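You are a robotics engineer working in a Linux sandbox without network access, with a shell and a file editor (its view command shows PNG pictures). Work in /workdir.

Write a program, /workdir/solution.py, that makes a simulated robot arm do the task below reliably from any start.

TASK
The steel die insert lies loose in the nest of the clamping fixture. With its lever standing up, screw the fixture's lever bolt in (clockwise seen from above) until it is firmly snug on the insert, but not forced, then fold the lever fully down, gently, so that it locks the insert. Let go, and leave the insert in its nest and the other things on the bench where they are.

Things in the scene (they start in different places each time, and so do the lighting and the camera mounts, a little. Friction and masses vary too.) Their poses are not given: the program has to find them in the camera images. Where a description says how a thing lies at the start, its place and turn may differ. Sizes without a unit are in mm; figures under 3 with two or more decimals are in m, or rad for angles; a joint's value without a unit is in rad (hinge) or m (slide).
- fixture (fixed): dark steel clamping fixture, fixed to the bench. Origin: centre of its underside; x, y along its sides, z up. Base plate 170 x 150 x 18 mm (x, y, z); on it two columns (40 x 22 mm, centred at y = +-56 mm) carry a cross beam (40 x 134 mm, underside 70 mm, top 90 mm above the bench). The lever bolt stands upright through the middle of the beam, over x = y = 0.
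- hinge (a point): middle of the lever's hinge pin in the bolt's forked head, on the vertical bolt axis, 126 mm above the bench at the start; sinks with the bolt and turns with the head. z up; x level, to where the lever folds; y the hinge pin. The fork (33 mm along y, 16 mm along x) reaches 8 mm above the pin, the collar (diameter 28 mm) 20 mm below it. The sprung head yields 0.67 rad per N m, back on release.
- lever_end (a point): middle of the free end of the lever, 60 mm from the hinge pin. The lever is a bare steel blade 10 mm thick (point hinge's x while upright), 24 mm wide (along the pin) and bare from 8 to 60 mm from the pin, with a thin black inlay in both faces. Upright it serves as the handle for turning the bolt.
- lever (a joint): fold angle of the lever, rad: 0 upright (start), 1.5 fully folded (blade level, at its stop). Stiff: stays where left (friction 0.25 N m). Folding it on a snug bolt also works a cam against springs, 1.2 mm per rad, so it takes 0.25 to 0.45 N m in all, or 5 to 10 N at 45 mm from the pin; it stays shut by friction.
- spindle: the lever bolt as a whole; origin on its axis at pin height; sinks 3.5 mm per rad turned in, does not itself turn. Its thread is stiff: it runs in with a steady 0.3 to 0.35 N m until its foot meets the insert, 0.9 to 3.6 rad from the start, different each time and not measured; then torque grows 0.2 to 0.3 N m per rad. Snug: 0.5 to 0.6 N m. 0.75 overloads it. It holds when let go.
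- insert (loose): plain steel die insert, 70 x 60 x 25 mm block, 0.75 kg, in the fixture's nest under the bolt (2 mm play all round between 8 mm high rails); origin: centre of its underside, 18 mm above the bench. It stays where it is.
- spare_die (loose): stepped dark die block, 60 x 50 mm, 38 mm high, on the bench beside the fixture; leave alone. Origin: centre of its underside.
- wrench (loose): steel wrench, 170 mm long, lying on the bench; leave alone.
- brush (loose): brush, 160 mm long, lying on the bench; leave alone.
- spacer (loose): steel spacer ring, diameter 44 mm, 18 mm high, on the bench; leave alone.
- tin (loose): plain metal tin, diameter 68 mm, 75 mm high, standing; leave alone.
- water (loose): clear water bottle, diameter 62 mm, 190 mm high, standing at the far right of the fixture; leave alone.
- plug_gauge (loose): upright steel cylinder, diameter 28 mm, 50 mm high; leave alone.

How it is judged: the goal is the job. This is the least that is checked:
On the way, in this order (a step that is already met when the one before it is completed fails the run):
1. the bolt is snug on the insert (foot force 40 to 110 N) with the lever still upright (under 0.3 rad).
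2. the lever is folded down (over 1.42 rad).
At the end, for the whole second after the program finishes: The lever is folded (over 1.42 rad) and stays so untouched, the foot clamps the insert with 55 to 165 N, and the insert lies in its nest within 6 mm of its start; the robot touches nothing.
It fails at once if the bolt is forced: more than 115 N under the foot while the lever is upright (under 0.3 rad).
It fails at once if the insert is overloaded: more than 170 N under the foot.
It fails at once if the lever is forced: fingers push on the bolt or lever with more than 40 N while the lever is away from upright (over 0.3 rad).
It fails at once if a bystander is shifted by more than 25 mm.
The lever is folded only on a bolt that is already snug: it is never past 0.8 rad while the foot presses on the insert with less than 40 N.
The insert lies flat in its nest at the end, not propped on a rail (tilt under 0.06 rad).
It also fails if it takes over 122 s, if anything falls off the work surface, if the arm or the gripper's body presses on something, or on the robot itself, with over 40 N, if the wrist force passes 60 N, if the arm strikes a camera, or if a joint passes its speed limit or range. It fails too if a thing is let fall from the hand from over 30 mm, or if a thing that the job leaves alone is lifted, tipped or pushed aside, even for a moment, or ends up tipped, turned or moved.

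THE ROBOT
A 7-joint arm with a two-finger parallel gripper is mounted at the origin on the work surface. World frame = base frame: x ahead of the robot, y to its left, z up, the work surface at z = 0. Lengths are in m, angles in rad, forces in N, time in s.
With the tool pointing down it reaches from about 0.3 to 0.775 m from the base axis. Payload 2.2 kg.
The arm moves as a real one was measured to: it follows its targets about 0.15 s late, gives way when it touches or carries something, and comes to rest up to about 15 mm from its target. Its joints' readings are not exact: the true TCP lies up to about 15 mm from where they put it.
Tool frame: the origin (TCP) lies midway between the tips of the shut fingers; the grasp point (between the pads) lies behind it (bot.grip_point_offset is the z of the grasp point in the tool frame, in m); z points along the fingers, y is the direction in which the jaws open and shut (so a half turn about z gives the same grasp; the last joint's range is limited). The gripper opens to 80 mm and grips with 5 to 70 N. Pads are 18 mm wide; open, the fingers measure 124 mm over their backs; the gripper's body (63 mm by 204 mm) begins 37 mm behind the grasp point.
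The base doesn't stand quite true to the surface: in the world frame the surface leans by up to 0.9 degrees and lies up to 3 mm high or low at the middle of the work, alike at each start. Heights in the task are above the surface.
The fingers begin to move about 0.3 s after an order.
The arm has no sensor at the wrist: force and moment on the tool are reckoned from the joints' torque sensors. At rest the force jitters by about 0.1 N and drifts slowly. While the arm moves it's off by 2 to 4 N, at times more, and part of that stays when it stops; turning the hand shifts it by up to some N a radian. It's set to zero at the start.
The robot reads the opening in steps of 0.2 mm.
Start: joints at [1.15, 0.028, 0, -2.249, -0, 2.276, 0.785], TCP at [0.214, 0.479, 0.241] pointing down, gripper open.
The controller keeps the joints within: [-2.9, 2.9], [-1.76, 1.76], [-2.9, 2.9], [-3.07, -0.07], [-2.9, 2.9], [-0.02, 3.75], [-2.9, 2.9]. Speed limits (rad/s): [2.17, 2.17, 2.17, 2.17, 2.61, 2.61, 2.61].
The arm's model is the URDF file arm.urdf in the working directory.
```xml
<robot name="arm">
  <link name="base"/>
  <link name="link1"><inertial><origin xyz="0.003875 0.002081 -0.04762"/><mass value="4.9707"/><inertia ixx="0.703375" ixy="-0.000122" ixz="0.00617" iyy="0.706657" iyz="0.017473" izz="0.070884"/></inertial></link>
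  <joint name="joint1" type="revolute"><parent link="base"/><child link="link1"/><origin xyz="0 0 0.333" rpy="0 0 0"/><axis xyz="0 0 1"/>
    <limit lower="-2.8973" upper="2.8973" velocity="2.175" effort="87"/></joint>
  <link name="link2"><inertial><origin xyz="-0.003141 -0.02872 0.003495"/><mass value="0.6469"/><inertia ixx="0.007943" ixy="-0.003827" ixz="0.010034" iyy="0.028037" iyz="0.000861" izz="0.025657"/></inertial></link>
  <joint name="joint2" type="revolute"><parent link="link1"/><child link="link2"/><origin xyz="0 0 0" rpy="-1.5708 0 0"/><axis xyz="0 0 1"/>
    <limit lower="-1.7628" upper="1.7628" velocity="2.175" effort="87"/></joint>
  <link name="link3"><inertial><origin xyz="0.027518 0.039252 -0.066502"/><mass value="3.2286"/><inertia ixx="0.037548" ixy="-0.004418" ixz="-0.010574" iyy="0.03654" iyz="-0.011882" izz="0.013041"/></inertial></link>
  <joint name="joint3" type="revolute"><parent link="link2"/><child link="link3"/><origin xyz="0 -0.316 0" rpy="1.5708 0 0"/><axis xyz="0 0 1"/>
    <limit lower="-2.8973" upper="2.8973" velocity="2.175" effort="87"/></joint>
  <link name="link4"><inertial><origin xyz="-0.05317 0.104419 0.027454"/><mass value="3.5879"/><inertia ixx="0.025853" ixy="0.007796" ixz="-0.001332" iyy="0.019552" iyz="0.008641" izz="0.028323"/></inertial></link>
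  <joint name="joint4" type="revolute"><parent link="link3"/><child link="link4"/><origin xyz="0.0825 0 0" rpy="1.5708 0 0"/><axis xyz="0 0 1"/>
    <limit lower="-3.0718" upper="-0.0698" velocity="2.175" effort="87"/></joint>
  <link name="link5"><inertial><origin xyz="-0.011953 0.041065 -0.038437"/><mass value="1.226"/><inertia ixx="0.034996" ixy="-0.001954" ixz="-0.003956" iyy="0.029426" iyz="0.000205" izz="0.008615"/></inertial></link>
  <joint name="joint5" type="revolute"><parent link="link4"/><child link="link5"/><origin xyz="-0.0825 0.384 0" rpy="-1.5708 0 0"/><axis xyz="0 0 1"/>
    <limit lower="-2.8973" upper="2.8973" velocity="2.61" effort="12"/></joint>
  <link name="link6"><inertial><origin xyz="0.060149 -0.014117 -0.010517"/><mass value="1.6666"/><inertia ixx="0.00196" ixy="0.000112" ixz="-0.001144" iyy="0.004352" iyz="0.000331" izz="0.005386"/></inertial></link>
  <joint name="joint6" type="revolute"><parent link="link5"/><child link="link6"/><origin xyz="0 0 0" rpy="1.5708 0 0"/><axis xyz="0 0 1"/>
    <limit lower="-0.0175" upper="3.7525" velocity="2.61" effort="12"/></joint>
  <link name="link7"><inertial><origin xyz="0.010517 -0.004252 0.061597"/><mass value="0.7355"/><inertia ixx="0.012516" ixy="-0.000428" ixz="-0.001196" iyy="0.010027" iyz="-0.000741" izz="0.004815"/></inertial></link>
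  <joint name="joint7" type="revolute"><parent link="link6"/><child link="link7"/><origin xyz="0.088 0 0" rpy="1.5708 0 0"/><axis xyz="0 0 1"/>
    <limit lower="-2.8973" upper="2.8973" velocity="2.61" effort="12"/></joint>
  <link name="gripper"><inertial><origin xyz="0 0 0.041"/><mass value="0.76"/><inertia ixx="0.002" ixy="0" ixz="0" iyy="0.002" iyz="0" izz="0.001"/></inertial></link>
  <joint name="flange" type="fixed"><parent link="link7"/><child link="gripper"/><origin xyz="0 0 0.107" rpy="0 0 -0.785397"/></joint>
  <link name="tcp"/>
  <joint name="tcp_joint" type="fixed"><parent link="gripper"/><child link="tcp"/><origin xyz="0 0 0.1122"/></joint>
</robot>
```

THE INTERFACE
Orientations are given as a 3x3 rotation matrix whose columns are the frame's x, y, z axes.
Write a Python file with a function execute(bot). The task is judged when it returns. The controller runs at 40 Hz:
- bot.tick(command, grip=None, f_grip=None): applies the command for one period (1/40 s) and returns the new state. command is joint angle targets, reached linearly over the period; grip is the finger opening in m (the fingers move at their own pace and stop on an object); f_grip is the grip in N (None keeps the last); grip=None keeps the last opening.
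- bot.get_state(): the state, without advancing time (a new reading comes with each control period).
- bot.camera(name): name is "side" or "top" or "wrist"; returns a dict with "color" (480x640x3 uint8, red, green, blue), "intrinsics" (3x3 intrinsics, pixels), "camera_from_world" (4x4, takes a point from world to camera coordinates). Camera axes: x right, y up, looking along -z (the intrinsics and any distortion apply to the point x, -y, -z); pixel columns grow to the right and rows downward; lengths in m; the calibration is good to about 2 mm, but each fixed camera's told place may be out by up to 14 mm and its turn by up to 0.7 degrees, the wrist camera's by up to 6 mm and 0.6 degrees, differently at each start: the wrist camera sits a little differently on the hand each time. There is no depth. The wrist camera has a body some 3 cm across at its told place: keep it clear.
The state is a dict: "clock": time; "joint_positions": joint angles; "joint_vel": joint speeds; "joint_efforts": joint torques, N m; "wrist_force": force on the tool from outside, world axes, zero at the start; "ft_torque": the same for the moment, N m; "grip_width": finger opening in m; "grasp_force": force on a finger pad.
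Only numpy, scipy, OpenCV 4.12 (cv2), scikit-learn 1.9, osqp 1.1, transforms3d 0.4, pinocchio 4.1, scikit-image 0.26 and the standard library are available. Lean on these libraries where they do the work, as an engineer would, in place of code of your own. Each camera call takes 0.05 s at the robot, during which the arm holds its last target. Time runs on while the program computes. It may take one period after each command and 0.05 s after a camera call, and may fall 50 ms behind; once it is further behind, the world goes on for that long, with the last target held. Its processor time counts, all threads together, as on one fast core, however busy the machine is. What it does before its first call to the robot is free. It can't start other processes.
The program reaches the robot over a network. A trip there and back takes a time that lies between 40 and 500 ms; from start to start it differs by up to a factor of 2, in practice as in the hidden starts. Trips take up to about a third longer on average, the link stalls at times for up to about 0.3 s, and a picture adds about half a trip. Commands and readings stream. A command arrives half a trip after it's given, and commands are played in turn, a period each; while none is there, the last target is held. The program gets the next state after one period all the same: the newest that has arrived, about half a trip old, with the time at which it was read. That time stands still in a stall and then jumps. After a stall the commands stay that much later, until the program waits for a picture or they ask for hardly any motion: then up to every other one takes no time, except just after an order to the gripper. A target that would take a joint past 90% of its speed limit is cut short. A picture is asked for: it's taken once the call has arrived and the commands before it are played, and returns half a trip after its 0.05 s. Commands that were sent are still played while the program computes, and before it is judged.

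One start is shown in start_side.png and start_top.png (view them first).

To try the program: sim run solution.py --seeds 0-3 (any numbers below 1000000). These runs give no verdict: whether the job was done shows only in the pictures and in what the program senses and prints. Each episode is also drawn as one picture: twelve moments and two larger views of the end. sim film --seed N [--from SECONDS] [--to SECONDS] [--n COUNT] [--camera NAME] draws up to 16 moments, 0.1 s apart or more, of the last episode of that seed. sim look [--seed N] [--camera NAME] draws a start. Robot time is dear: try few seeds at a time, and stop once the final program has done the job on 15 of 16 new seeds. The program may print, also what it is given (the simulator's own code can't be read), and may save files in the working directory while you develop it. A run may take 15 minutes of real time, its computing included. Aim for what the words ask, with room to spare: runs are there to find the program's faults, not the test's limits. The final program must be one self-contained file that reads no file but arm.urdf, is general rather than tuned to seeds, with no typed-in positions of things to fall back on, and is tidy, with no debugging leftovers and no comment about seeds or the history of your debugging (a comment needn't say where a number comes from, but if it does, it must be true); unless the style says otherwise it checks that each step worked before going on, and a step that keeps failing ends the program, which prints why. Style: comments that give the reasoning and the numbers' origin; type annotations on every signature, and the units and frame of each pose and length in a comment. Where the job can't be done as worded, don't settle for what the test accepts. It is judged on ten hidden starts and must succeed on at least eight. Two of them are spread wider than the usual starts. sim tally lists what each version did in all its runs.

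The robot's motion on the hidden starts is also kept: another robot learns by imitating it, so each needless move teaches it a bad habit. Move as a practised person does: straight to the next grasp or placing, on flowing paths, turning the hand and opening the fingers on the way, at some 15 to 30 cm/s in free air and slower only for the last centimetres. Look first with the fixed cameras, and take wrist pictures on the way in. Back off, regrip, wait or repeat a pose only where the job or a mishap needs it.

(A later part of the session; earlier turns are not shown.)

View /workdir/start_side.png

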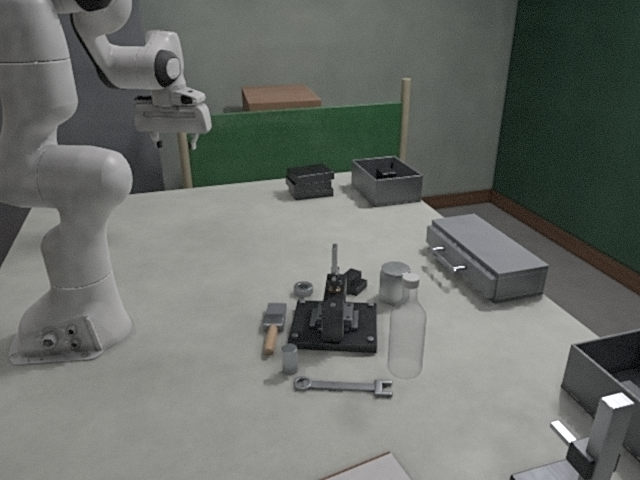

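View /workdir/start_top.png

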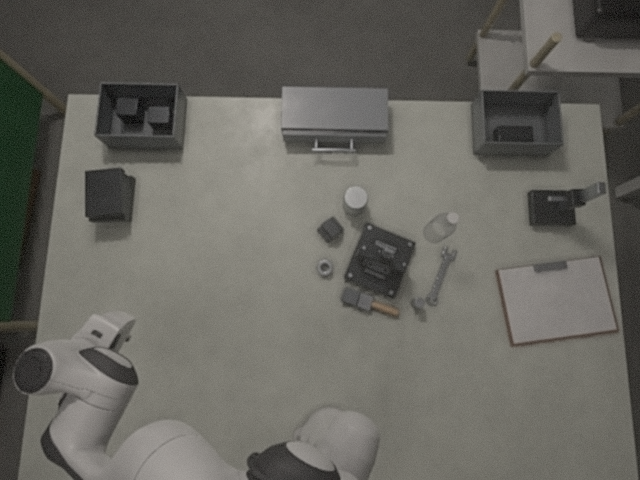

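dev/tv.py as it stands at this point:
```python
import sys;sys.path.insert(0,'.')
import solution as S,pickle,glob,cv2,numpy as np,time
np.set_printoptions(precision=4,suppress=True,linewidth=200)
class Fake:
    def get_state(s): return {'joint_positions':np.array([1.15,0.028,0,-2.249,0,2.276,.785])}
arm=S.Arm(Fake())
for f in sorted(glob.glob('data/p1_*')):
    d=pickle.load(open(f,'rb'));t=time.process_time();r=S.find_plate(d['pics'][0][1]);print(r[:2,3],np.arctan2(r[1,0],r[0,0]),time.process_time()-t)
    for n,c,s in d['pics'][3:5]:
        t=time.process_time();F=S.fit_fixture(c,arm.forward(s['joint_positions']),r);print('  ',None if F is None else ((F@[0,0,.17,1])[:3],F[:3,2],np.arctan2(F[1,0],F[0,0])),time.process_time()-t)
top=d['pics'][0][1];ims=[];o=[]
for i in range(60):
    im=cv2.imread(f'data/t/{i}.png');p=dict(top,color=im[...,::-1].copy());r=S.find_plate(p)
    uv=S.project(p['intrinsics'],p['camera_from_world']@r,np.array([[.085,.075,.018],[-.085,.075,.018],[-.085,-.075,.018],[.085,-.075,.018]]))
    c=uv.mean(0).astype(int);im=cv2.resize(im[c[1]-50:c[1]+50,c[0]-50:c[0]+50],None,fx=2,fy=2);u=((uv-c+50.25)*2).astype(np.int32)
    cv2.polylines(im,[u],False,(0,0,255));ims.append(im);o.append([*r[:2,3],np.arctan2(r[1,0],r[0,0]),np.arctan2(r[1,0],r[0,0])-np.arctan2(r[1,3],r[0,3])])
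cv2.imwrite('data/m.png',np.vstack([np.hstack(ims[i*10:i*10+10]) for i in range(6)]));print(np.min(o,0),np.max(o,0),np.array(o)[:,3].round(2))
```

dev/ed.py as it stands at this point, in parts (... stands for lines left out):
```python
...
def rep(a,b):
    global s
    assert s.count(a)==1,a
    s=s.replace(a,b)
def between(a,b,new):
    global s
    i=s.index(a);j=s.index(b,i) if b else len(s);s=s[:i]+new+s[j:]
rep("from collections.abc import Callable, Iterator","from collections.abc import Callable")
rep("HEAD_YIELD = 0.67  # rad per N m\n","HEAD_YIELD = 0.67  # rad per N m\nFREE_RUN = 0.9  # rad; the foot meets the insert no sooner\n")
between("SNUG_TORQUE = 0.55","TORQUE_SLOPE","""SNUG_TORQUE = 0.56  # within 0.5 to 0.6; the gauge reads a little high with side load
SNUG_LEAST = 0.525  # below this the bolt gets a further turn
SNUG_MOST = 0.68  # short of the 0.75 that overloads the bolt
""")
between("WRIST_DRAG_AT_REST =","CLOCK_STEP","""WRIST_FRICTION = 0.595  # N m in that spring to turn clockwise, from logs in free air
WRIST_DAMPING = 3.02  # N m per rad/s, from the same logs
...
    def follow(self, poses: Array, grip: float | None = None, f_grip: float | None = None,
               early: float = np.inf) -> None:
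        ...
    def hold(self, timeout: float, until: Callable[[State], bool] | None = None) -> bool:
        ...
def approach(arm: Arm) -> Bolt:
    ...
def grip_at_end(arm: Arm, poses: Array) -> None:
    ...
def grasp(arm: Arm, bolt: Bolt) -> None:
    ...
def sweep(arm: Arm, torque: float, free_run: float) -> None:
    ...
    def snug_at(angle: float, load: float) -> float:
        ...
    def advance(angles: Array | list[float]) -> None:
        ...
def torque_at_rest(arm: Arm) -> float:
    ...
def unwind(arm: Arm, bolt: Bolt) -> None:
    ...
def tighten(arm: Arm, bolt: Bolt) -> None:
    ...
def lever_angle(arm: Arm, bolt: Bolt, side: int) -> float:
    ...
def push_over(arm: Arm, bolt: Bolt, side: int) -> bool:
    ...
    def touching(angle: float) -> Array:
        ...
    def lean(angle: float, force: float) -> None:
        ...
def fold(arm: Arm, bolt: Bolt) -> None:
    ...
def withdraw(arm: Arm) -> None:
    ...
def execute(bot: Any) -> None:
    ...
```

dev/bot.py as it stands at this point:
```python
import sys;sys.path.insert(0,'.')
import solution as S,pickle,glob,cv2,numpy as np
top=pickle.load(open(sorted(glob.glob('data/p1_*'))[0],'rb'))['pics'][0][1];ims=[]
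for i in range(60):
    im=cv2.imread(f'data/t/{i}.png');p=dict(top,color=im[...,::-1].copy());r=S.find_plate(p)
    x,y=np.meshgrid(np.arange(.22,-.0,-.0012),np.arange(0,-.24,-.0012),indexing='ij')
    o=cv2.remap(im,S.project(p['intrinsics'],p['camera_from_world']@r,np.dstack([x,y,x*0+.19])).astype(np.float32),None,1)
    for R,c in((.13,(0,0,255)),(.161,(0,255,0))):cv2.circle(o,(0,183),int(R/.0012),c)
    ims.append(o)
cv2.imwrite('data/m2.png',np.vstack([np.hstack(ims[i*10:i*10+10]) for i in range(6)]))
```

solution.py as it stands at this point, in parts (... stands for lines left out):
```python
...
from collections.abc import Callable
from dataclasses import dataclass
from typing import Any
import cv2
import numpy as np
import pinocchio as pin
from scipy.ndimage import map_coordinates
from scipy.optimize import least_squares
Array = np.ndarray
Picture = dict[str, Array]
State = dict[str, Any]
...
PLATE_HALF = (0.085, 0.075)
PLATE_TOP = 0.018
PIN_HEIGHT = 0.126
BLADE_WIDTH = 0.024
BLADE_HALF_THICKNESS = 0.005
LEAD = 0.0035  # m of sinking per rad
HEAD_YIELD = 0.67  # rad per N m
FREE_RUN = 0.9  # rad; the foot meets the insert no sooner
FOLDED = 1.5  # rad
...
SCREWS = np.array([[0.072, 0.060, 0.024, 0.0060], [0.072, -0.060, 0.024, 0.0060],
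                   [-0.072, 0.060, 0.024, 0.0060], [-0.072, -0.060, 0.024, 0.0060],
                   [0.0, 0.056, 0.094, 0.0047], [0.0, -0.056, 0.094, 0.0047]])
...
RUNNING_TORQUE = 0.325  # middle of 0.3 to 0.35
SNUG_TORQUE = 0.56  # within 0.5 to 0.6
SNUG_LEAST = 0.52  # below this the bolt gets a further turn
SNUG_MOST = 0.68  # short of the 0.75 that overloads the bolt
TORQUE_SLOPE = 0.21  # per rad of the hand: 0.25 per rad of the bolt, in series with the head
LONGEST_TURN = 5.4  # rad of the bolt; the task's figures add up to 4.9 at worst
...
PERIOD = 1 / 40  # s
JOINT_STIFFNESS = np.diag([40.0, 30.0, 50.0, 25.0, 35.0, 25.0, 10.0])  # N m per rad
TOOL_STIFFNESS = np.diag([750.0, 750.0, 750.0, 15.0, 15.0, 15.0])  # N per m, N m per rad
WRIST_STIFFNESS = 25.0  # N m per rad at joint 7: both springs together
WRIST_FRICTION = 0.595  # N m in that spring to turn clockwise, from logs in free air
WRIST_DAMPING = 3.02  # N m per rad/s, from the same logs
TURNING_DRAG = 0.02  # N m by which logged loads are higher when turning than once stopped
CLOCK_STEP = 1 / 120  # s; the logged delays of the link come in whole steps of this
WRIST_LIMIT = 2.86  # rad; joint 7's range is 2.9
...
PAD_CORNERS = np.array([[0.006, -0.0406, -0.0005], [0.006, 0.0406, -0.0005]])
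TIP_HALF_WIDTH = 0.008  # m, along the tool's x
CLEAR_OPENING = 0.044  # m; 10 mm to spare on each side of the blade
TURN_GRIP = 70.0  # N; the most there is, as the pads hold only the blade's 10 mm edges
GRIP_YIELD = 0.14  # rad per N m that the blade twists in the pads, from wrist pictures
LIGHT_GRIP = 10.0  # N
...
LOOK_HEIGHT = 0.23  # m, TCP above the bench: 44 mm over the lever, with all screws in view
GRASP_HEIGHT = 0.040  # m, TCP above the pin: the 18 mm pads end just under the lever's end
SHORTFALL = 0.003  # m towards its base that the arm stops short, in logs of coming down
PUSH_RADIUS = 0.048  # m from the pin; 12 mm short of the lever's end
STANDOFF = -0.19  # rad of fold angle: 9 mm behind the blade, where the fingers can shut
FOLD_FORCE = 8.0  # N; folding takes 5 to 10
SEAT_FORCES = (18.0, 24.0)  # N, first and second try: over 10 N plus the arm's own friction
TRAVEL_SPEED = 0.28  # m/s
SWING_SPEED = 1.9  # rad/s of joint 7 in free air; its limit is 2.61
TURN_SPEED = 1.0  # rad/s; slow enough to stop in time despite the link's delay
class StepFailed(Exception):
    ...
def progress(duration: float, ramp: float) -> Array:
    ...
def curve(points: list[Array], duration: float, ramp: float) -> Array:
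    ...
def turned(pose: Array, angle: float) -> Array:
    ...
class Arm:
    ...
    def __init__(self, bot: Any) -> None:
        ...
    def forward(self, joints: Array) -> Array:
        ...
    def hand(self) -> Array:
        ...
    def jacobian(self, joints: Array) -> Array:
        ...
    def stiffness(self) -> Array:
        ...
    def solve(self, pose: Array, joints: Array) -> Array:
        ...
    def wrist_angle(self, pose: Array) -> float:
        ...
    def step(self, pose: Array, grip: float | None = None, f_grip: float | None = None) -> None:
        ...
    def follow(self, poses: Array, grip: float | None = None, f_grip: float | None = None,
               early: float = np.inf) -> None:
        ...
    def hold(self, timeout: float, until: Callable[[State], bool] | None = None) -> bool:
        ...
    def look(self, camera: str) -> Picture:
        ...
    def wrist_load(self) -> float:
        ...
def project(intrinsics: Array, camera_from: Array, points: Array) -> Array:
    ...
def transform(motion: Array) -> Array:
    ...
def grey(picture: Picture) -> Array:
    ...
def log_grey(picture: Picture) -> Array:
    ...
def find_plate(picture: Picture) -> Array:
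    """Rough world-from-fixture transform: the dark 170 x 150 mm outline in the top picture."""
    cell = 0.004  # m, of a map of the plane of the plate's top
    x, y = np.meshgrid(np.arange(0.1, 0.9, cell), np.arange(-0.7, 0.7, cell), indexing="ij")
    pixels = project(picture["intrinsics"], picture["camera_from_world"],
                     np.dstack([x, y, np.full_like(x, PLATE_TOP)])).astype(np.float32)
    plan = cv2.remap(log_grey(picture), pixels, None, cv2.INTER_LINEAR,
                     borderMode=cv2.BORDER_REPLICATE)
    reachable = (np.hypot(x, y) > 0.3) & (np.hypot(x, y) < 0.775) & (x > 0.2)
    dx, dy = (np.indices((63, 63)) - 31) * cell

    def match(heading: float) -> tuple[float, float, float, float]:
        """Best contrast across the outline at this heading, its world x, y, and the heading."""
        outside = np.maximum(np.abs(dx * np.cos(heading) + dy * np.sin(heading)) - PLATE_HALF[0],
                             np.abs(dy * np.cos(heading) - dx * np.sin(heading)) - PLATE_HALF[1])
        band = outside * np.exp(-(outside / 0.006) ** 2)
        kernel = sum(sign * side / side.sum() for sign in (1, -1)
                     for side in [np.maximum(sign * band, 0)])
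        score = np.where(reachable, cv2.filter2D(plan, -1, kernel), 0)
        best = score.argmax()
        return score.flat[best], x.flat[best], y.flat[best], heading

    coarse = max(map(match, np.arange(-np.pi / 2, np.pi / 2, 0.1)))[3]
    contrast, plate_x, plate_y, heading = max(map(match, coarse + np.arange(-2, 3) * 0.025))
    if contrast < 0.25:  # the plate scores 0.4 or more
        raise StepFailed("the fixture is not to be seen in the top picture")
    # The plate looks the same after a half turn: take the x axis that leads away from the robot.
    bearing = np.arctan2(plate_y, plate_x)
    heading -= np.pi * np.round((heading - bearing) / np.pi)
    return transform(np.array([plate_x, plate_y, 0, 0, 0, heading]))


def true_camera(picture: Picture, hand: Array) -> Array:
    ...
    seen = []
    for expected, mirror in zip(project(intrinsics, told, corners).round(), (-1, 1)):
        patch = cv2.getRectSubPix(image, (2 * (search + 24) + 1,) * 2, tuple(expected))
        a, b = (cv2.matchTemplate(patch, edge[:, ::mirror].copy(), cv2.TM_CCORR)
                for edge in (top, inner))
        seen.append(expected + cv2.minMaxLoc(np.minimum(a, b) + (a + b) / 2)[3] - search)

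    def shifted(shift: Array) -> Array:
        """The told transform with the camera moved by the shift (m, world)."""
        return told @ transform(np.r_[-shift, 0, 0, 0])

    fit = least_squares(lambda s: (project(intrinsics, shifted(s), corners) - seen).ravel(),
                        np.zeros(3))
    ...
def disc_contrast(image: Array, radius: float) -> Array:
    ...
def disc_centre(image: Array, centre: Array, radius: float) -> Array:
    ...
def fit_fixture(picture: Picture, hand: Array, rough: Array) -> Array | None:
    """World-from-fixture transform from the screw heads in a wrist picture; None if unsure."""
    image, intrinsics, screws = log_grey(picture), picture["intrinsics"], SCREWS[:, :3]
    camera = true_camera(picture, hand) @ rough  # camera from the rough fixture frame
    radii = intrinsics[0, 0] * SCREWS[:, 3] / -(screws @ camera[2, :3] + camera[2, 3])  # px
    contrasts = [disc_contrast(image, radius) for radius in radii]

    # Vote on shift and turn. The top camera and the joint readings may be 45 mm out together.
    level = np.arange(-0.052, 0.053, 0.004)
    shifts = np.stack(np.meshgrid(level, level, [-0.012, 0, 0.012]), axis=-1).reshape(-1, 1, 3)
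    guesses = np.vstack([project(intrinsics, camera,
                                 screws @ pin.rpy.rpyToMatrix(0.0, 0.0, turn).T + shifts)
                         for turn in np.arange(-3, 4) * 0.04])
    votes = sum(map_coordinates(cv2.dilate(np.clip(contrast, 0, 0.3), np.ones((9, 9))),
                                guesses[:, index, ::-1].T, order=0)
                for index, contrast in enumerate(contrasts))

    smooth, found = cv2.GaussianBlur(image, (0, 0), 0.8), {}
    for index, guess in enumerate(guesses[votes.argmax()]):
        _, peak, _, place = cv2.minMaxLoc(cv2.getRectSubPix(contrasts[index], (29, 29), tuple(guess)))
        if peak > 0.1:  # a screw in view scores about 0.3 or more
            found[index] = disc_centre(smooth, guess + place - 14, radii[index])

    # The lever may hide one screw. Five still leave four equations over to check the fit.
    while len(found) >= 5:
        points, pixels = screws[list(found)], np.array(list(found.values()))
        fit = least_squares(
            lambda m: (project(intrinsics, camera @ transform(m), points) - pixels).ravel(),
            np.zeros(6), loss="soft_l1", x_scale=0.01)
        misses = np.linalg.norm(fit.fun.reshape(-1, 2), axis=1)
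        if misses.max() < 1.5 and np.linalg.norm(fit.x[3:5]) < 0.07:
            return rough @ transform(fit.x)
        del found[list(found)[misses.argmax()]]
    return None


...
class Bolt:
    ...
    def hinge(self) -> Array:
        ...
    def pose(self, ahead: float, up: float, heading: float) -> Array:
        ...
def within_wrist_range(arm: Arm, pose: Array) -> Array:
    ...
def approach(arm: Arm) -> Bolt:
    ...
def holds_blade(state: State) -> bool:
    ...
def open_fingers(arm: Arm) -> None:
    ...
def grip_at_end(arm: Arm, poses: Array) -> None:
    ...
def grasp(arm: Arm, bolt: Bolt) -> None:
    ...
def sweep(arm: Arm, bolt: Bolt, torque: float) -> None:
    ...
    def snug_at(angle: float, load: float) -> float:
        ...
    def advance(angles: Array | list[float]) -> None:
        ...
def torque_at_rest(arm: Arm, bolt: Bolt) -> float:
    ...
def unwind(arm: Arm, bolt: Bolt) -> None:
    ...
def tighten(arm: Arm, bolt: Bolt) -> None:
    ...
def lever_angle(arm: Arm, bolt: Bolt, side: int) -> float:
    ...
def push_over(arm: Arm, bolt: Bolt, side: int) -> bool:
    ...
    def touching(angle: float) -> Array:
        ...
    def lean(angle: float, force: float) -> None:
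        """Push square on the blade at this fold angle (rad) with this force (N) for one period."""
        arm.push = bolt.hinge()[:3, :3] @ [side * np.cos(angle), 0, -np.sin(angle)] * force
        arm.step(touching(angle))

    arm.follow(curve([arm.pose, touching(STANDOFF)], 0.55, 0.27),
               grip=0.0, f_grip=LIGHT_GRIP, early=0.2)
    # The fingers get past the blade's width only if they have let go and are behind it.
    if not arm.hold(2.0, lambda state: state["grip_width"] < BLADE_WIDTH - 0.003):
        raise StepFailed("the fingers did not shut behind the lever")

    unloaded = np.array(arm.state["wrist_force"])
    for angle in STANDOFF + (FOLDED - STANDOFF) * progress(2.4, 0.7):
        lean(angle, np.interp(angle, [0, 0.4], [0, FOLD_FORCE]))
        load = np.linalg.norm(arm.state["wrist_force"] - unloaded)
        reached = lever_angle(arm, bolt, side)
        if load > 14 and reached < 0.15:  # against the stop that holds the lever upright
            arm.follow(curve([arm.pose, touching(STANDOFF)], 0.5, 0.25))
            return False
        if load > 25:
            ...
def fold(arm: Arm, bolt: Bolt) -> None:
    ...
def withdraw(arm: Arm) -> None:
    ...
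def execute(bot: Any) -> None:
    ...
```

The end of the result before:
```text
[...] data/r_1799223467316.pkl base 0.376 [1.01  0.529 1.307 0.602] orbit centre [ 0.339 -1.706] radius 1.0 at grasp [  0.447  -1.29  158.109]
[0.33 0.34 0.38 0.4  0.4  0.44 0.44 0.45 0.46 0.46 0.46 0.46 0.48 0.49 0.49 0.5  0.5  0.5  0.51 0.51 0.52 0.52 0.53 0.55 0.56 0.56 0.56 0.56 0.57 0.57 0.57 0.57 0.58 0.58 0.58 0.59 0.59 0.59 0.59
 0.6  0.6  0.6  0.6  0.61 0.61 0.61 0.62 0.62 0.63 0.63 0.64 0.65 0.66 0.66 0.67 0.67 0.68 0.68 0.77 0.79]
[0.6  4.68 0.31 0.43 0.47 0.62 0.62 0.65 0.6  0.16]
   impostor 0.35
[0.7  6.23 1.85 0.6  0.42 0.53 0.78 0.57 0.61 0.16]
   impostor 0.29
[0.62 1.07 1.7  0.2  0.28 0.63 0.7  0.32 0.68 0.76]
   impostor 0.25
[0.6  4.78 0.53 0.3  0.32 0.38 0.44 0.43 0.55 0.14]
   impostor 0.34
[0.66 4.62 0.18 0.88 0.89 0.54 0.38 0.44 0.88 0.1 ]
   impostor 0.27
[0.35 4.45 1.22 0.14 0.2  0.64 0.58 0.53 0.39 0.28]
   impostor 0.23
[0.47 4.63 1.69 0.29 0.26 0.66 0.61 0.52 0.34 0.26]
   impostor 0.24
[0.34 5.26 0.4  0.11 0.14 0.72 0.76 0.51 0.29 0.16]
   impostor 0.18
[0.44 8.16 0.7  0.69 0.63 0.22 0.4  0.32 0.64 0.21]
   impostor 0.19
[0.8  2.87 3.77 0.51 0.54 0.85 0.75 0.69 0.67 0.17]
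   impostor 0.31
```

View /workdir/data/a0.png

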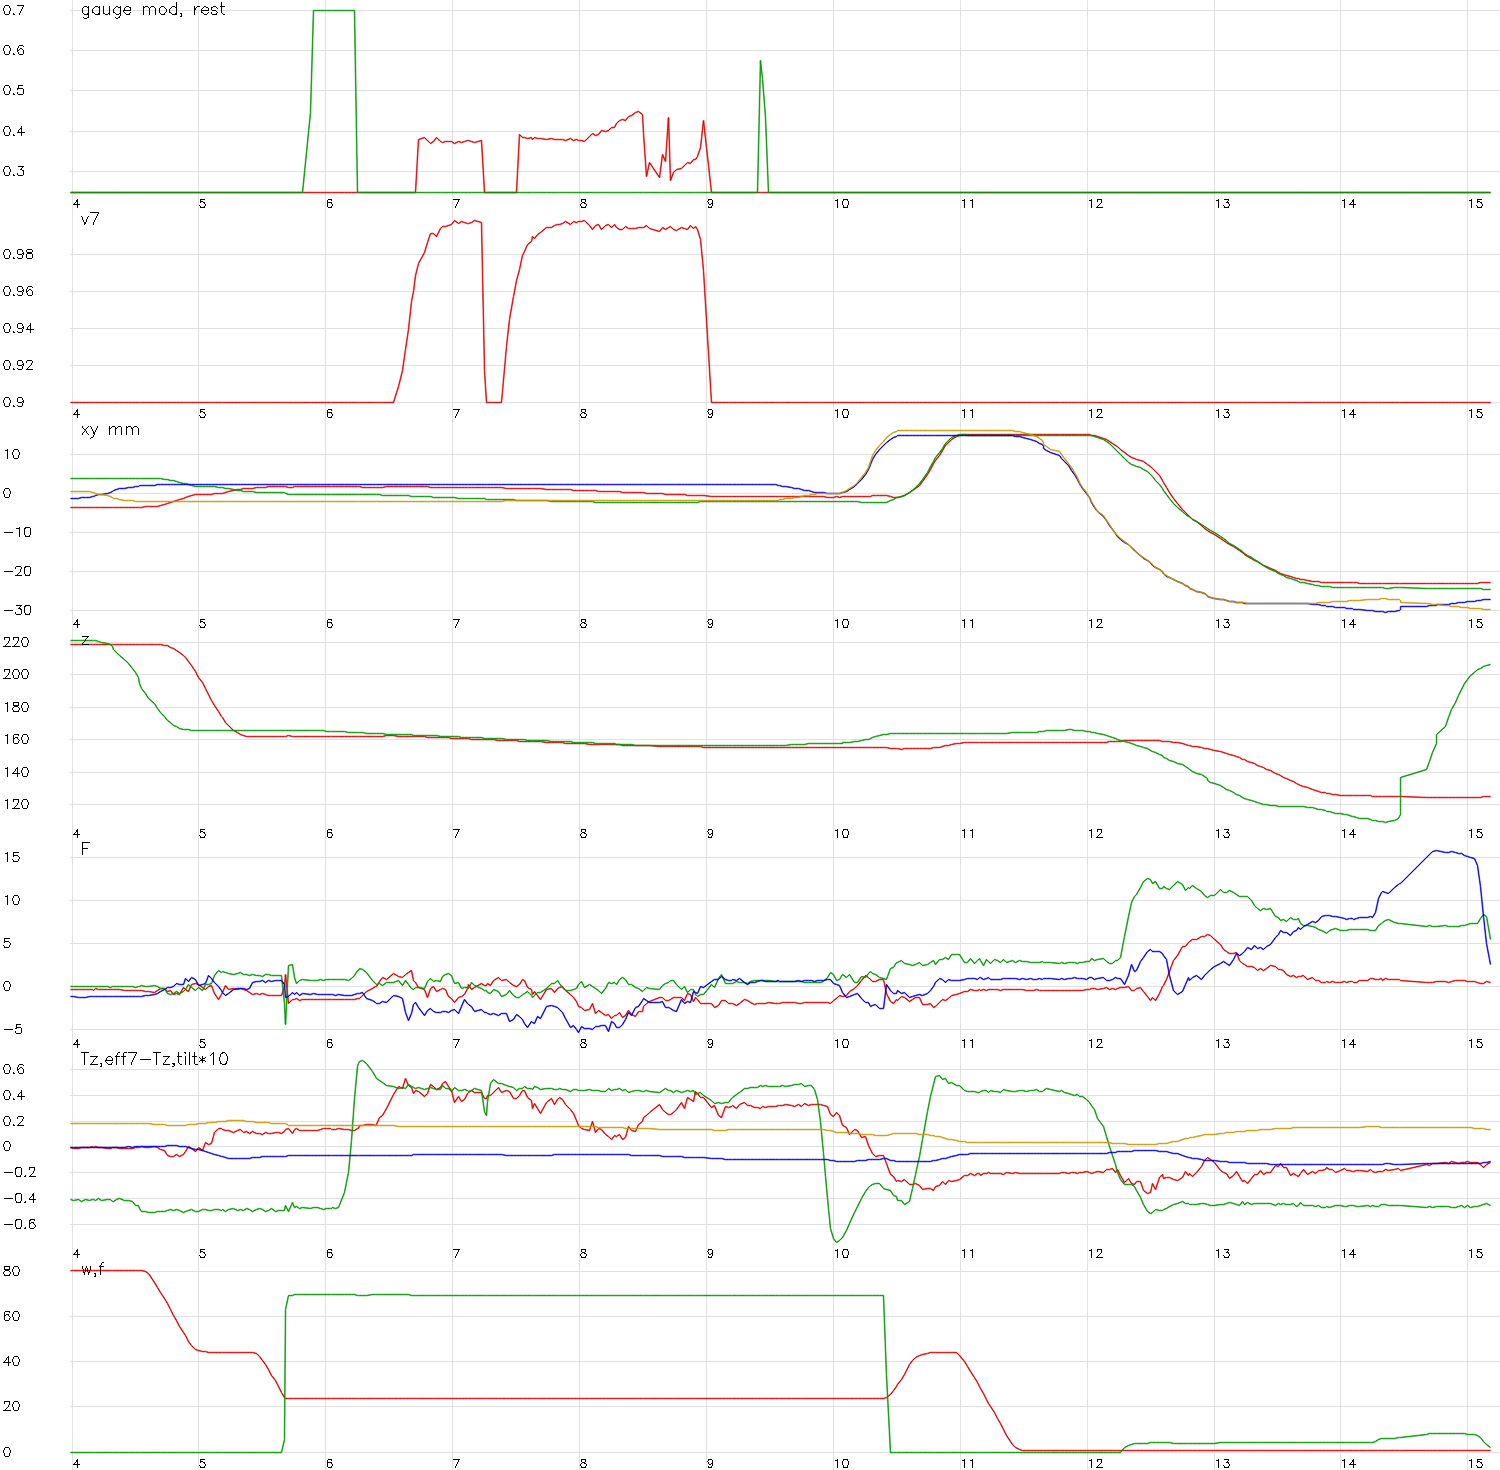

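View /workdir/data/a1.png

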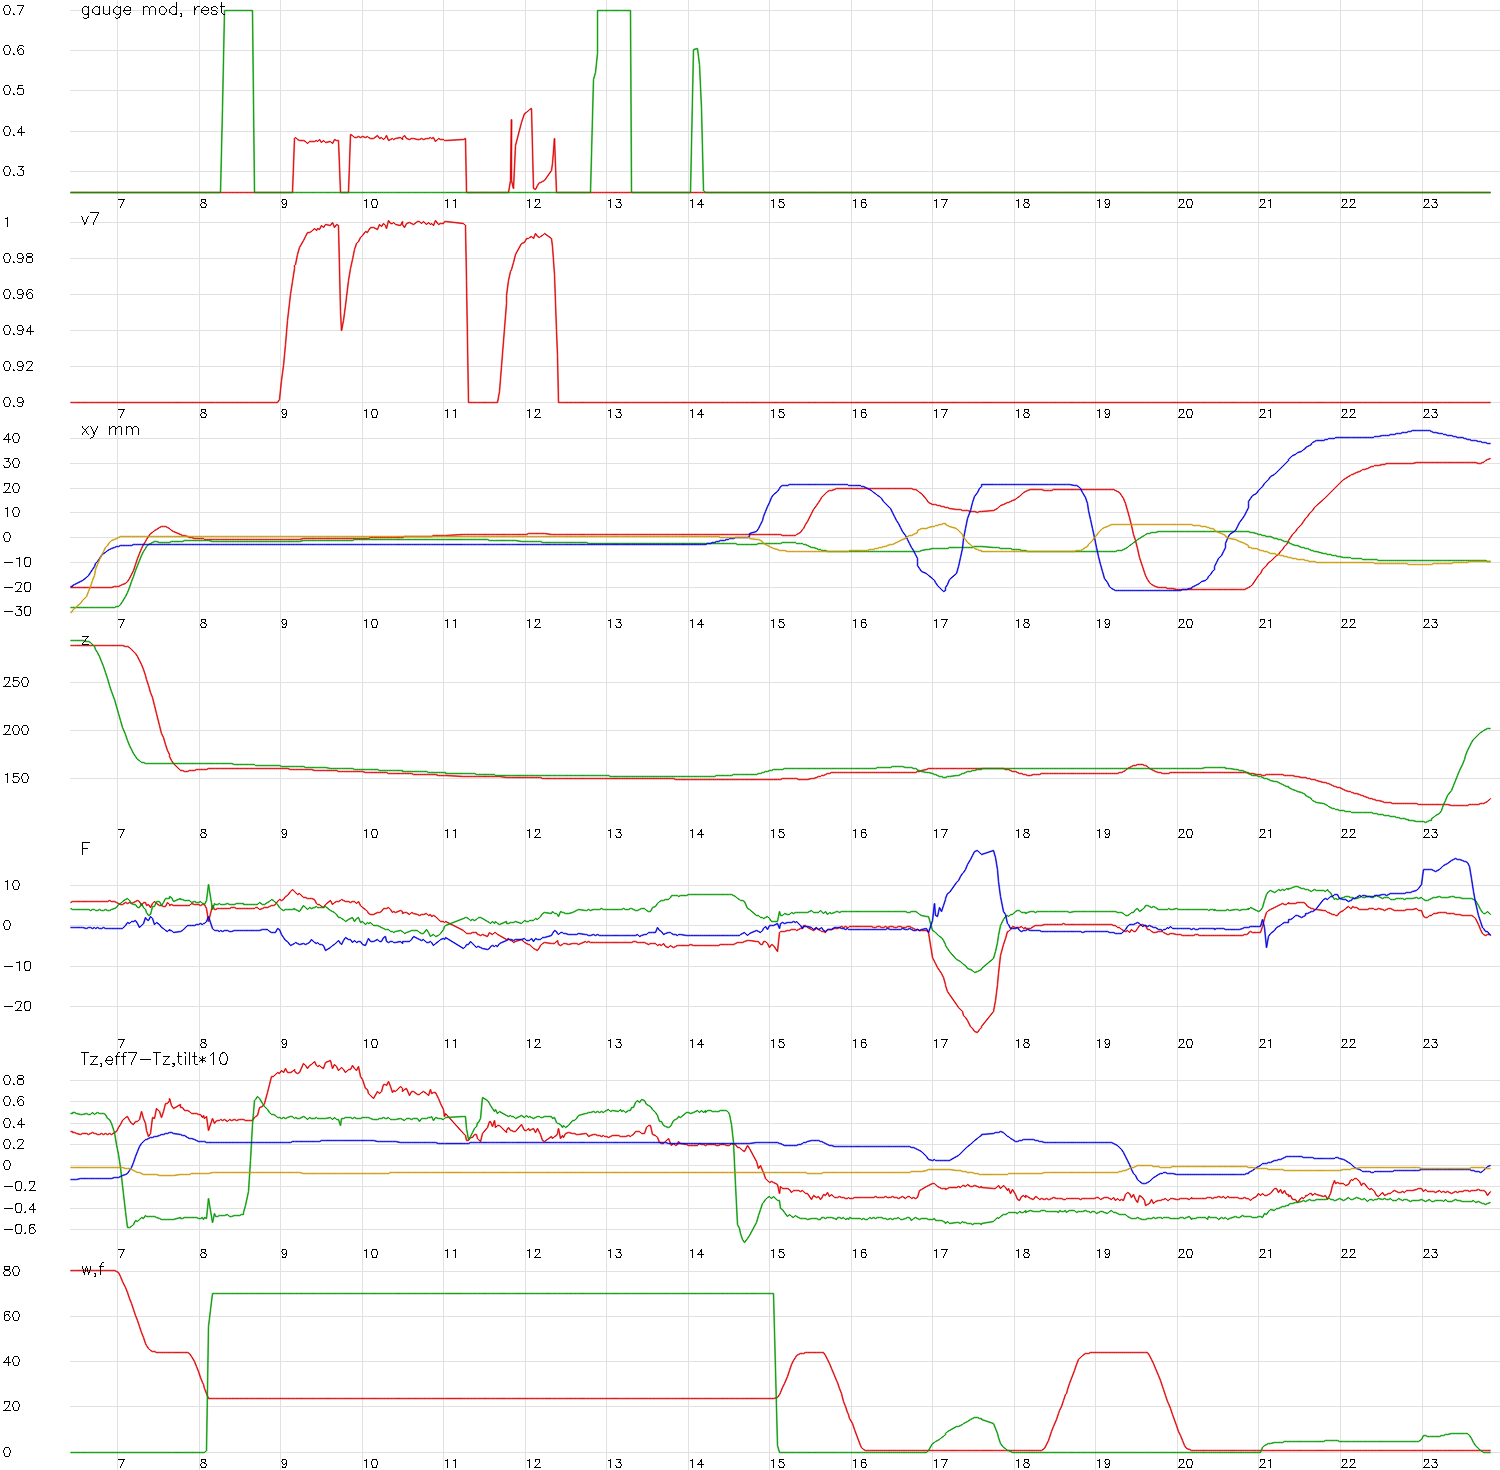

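```bash
cd /workdir; cat > dev/ed4.py <<'E'
exec(open('dev/ed.py').read().split('rep("from coll')[0])
between("    cell = 0.004  # m, of a map","    # The plate looks the same",'''    cell, size = 0.005, 320  # m and count of the cells of a square map centred on the base
    image = cv2.GaussianBlur(log_grey(picture), (0, 0), 0.7)
    cells = np.indices((size, size))[::-1] - size // 2
    reach = np.hypot(*cells) * cell
    corners = np.float32([[0, 0], [size, 0], [size, size], [0, size]])
    half_x, half_y = (round(half / cell) for half in PLATE_HALF)
    across = np.float32([-1, 0, 1])

    def match(heading: float) -> tuple[float, float, float, float]:
        """Best score of the outline at this heading (rad), its world x, y (m), and the heading."""
        frame = transform(np.array([0, 0, PLATE_TOP, 0, 0, heading]))
        # Only a patch in front of the camera is projected; the homography extends it to the map.
        patch = corners / 4 + 3 * size / 8
        pixels = project(picture["intrinsics"], picture["camera_from_world"] @ frame,
                         np.c_[(patch - size // 2) * cell, np.zeros(4)])
        plan = cv2.warpPerspective(image, cv2.getPerspectiveTransform(np.float32(pixels), patch),
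                                   (size, size), borderMode=cv2.BORDER_REPLICATE)
        rise_x = cv2.blur(cv2.filter2D(plan, -1, across[None]), (1, 2 * half_y - 1))
        rise_y = cv2.blur(cv2.filter2D(plan, -1, across[:, None]), (2 * half_x - 1, 1))
        sides = [np.roll(rise_x, -half_x, 1), -np.roll(rise_x, half_x, 1),
                 np.roll(rise_y, -half_y, 0), -np.roll(rise_y, half_y, 0)]
        # The geometric mean asks for all four sides, which bins and bench edges don't have.
        score = np.prod(np.maximum(sides, 0), axis=0) * ((reach > 0.3) & (reach < 0.775))
        place = frame[:2, :2] @ cells.reshape(2, -1)[:, score.argmax()] * cell
        return score.max() ** 0.25, place[0], place[1], heading

    coarse = max(map(match, np.arange(-np.pi / 2, np.pi / 2, 0.07)))[3]
    contrast, plate_x, plate_y, heading = max(map(match, coarse + np.arange(-2, 3) * 0.02))
    if contrast < 0.2:
        raise StepFailed("the fixture is not to be seen in the top picture")
''')
rep('''        # Only a patch in front of the camera is projected; the homography extends it to the map.
        patch = corners / 4 + 3 * size / 8
''','')
rep("np.c_[(patch - size","np.c_[(corners - size");rep("np.float32(pixels), patch)","np.float32(pixels), corners)")
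rep("        if peak > 0.1:  # a screw in view scores about 0.3 or more","        if peak > 0.06:  # a screw scores about 0.5, but as little as 0.1 where the plate glares")
rep('''    # The lever may hide one screw. Five still leave four equations over to check the fit.
    while len(found) >= 5:''','''    # The lever or glare may hide screws. The fewer are left, the better they have to fit.
    while len(found) >= 4:''')
rep("misses.max() < 1.5 and","misses.max() < 0.5 * (len(found) - 3) and")
rep("if load > 14 and reached < 0.15:","if load > 18 and reached < 0.15:")
rep("if load > 25:","if load > 28:")
open('solution.py','w').write(s)
E
python dev/ed4.py; sed -i 's/contrast < 0.25/contrast < 0.2/g; s/peak > 0.1/peak > 0.06/g; s/misses.max() < 1.5/misses.max() < 0.5/g' dev/sc.py; python dev/sc.py; python dev/tv.py
cat > dev/sc2.py <<'E'
import sys,types,pickle,glob,cv2,numpy as np,itertools
src=open('solution.py').read().replace("    def shifted(","    SEEN[:]=seen\n    def shifted(").replace("    while len(found) >= 4","    [found.pop(i,None) for i in DROP]\n    while len(found) >= 4")
S=types.ModuleType('S');sys.modules['S']=S;S.SEEN=[];S.DROP=[];exec(src,S.__dict__)
np.set_printoptions(precision=1,suppress=True,linewidth=200)
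class Fake:
    def get_state(s): return {'joint_positions':np.array([1.15,0.028,0,-2.249,0,2.276,.785])}
arm=S.Arm(Fake());ims=[]
for f in sorted(glob.glob('data/r_*'))[-12:]:
    d=pickle.load(open(f,'rb'));r=S.find_plate(d['pics'][0][1]);_,c,s=d['pics'][1];h=arm.forward(s['joint_positions']);S.DROP=[];F=S.fit_fixture(c,h,r);e=[]
    for S.DROP in ([0,1],[2,3],[0,4],[4,5],[2,5]):
        G=S.fit_fixture(c,h,r);e.append(np.nan if G is None else np.linalg.norm((G-F)@[0,0,.17,1])*1e3)
    S.DROP=[];o=[]
    for m in ([.035,.03,.008,0,0,.06],[-.035,.03,-.008,0,0,-.06],[0,-.045,0,0,0,0]):
        G=S.fit_fixture(c,h,F@S.transform(np.array(m)));o.append(np.nan if G is None else np.linalg.norm((G-F)@[0,0,.17,1])*1e3)
    print(np.array(e),np.array(o),(np.linalg.inv(r)@F)[:3,3]*1e3)
    im=c['color'][...,::-1].copy()
    for p in S.SEEN: cv2.circle(im,tuple(p.astype(int)),2,(0,0,255),-1)
    ims.append(im[:,140:])
while len(ims)%4: ims.append(ims[0]*0)
cv2.imwrite('data/m2.png',np.vstack([np.hstack(ims[i:i+4]) for i in range(0,len(ims),4)]))
E
python dev/sc2.py
```

View /workdir/data/m2.png

```text
[0.28 0.3  0.35 0.37 0.38 0.42 0.42 0.43 0.44 0.44 0.45 0.46 0.47 0.47 0.48 0.48 0.51 0.51 0.51 0.51 0.52 0.52 0.54 0.54 0.55 0.55 0.56 0.56 0.57 0.57 0.58 0.58 0.58 0.58 0.59 0.59 0.59 0.6  0.6
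 0.61 0.61 0.61 0.61 0.61 0.61 0.62 0.62 0.62 0.64 0.64 0.65 0.65 0.65 0.66 0.66 0.69 0.69 0.7  0.76 0.81]
[0.56 4.68 0.31 0.4  0.47 0.61 0.63 0.65 0.6  0.06]
   impostor 0.24
[0.69 6.23 1.85 0.63 0.41 0.53 0.78 0.57 0.61 0.14]
   impostor 0.2
[0.61 1.07 1.7  0.2  0.19 0.63 0.7  0.32 0.67 0.2 ]
   impostor 0.18
[0.6  4.78 0.53 0.3  0.32 0.37 0.44 0.42 0.55 0.18]
   impostor 0.23
[0.63 4.62 0.18 0.88 0.89 0.54 0.38 0.45 0.87 0.09]
   impostor 0.2
[0.29 4.45 1.22 0.15 0.2  0.64 0.58 0.53 0.39 0.2 ]
   impostor 0.14
[0.47 4.63 1.69 0.28 0.27 0.66 0.61 0.52 0.35 0.29]
   impostor 0.19
[0.29 5.26 0.4  0.19 0.14 0.73 0.78 0.52 0.29 0.14]
   impostor 0.15
[0.43 8.16 0.7  0.69 0.63 0.22 0.41 0.32 0.64 0.18]
   impostor 0.13
[0.79 2.87 3.77 0.52 0.54 0.86 0.75 0.69 0.67 0.19]
   impostor 0.23
[ 0.521  -0.0493] -0.5707963267948957 0.16836568600000001
   (array([ 0.5192, -0.0528,  0.1782]), array([0.0055, 0.0142, 0.9999]), np.float64(-0.5355856883598537)) 0.0348445879999999
   (array([ 0.5198, -0.052 ,  0.1777]), array([0.0042, 0.013 , 0.9999]), np.float64(-0.5342690039939492)) 0.03278242600000003
[0.5934 0.1426] -0.08079632679489523 0.12915146200000005
   (array([0.585 , 0.1353, 0.1781]), array([-0.013 ,  0.0151,  0.9998]), np.float64(-0.04811161442552567)) 0.035031181999999994
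   (array([0.5846, 0.1361, 0.1776]), array([-0.0115,  0.0133,  0.9998]), np.float64(-0.04629142480099341)) 0.03702795500000011
[0.4236 0.1784] 0.7892036732051055 0.11171176900000002
   (array([0.4423, 0.1594, 0.1787]), array([-0.0054,  0.0137,  0.9999]), np.float64(0.8304150056710695)) 0.03826278299999997
   (array([0.4419, 0.1608, 0.1785]), array([-0.0049,  0.0113,  0.9999]), np.float64(0.8322010032257267)) 0.04208434700000008
[ 0.405  -0.2053 -0.9608 -0.8288] [0.6155 0.2882 0.7892 0.7096] [-0.55  0.39 -0.39  0.3  -0.5  -0.19  0.21 -0.31  0.04  0.44 -0.04 -0.75 -0.76 -0.72 -0.26 -0.71 -0.14 -0.45 -0.42 -0.46 -0.3  -0.76 -0.07 -0.83 -0.01 -0.22 -0.07  0.27 -0.3   0.06  0.37  0.61  0.17
 -0.11  0.3   0.67  0.06 -0.   -0.01 -0.17 -0.55 -0.13  0.2   0.12  0.71  0.66  0.22 -0.75 -0.11 -0.15  0.15 -0.07 -0.21 -0.19  0.26 -0.21  0.29 -0.43 -0.64 -0.59]
[0.  0.  0.  0.2 0. ] [0.1 0.1 0.1] [ 2.4 -5.4  8.6]
[0.4 0.2 0.2 0.5 0.3] [0.1 0.  0.1] [-7.8 -7.3  8.3]
[0.4 0.2 0.3 0.8 0.4] [0.1 0.2 0.1] [8.2 4.9 8.5]
[0.  0.1 0.1 0.5 0.1] [0.1 0.1 0.1] [  0.1 -28.4   8.2]
[0.  0.1 0.1 0.2 0.1] [0.  0.1 0.1] [-9.  -8.5  8.8]
[0.3 0.3 0.2 0.4 0.1] [0.  0.  0.1] [ 32.5 -13.2   8.4]
[0.4 0.2 0.2 0.2 0.3] [0.1 0.  0. ] [ 2.2 10.3  8.1]
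[0.3 0.2 0.2 0.3 0.1] [0.1 0.1 0. ] [19.4  1.3  9.6]
[0.  0.  0.1 0.8 0.3] [0.1 0.  0.2] [-0.2 -3.6  8.5]
[0.3 0.2 0.1 0.5 0.1] [0.1 0.1 0.1] [6.  4.1 7.6]
```

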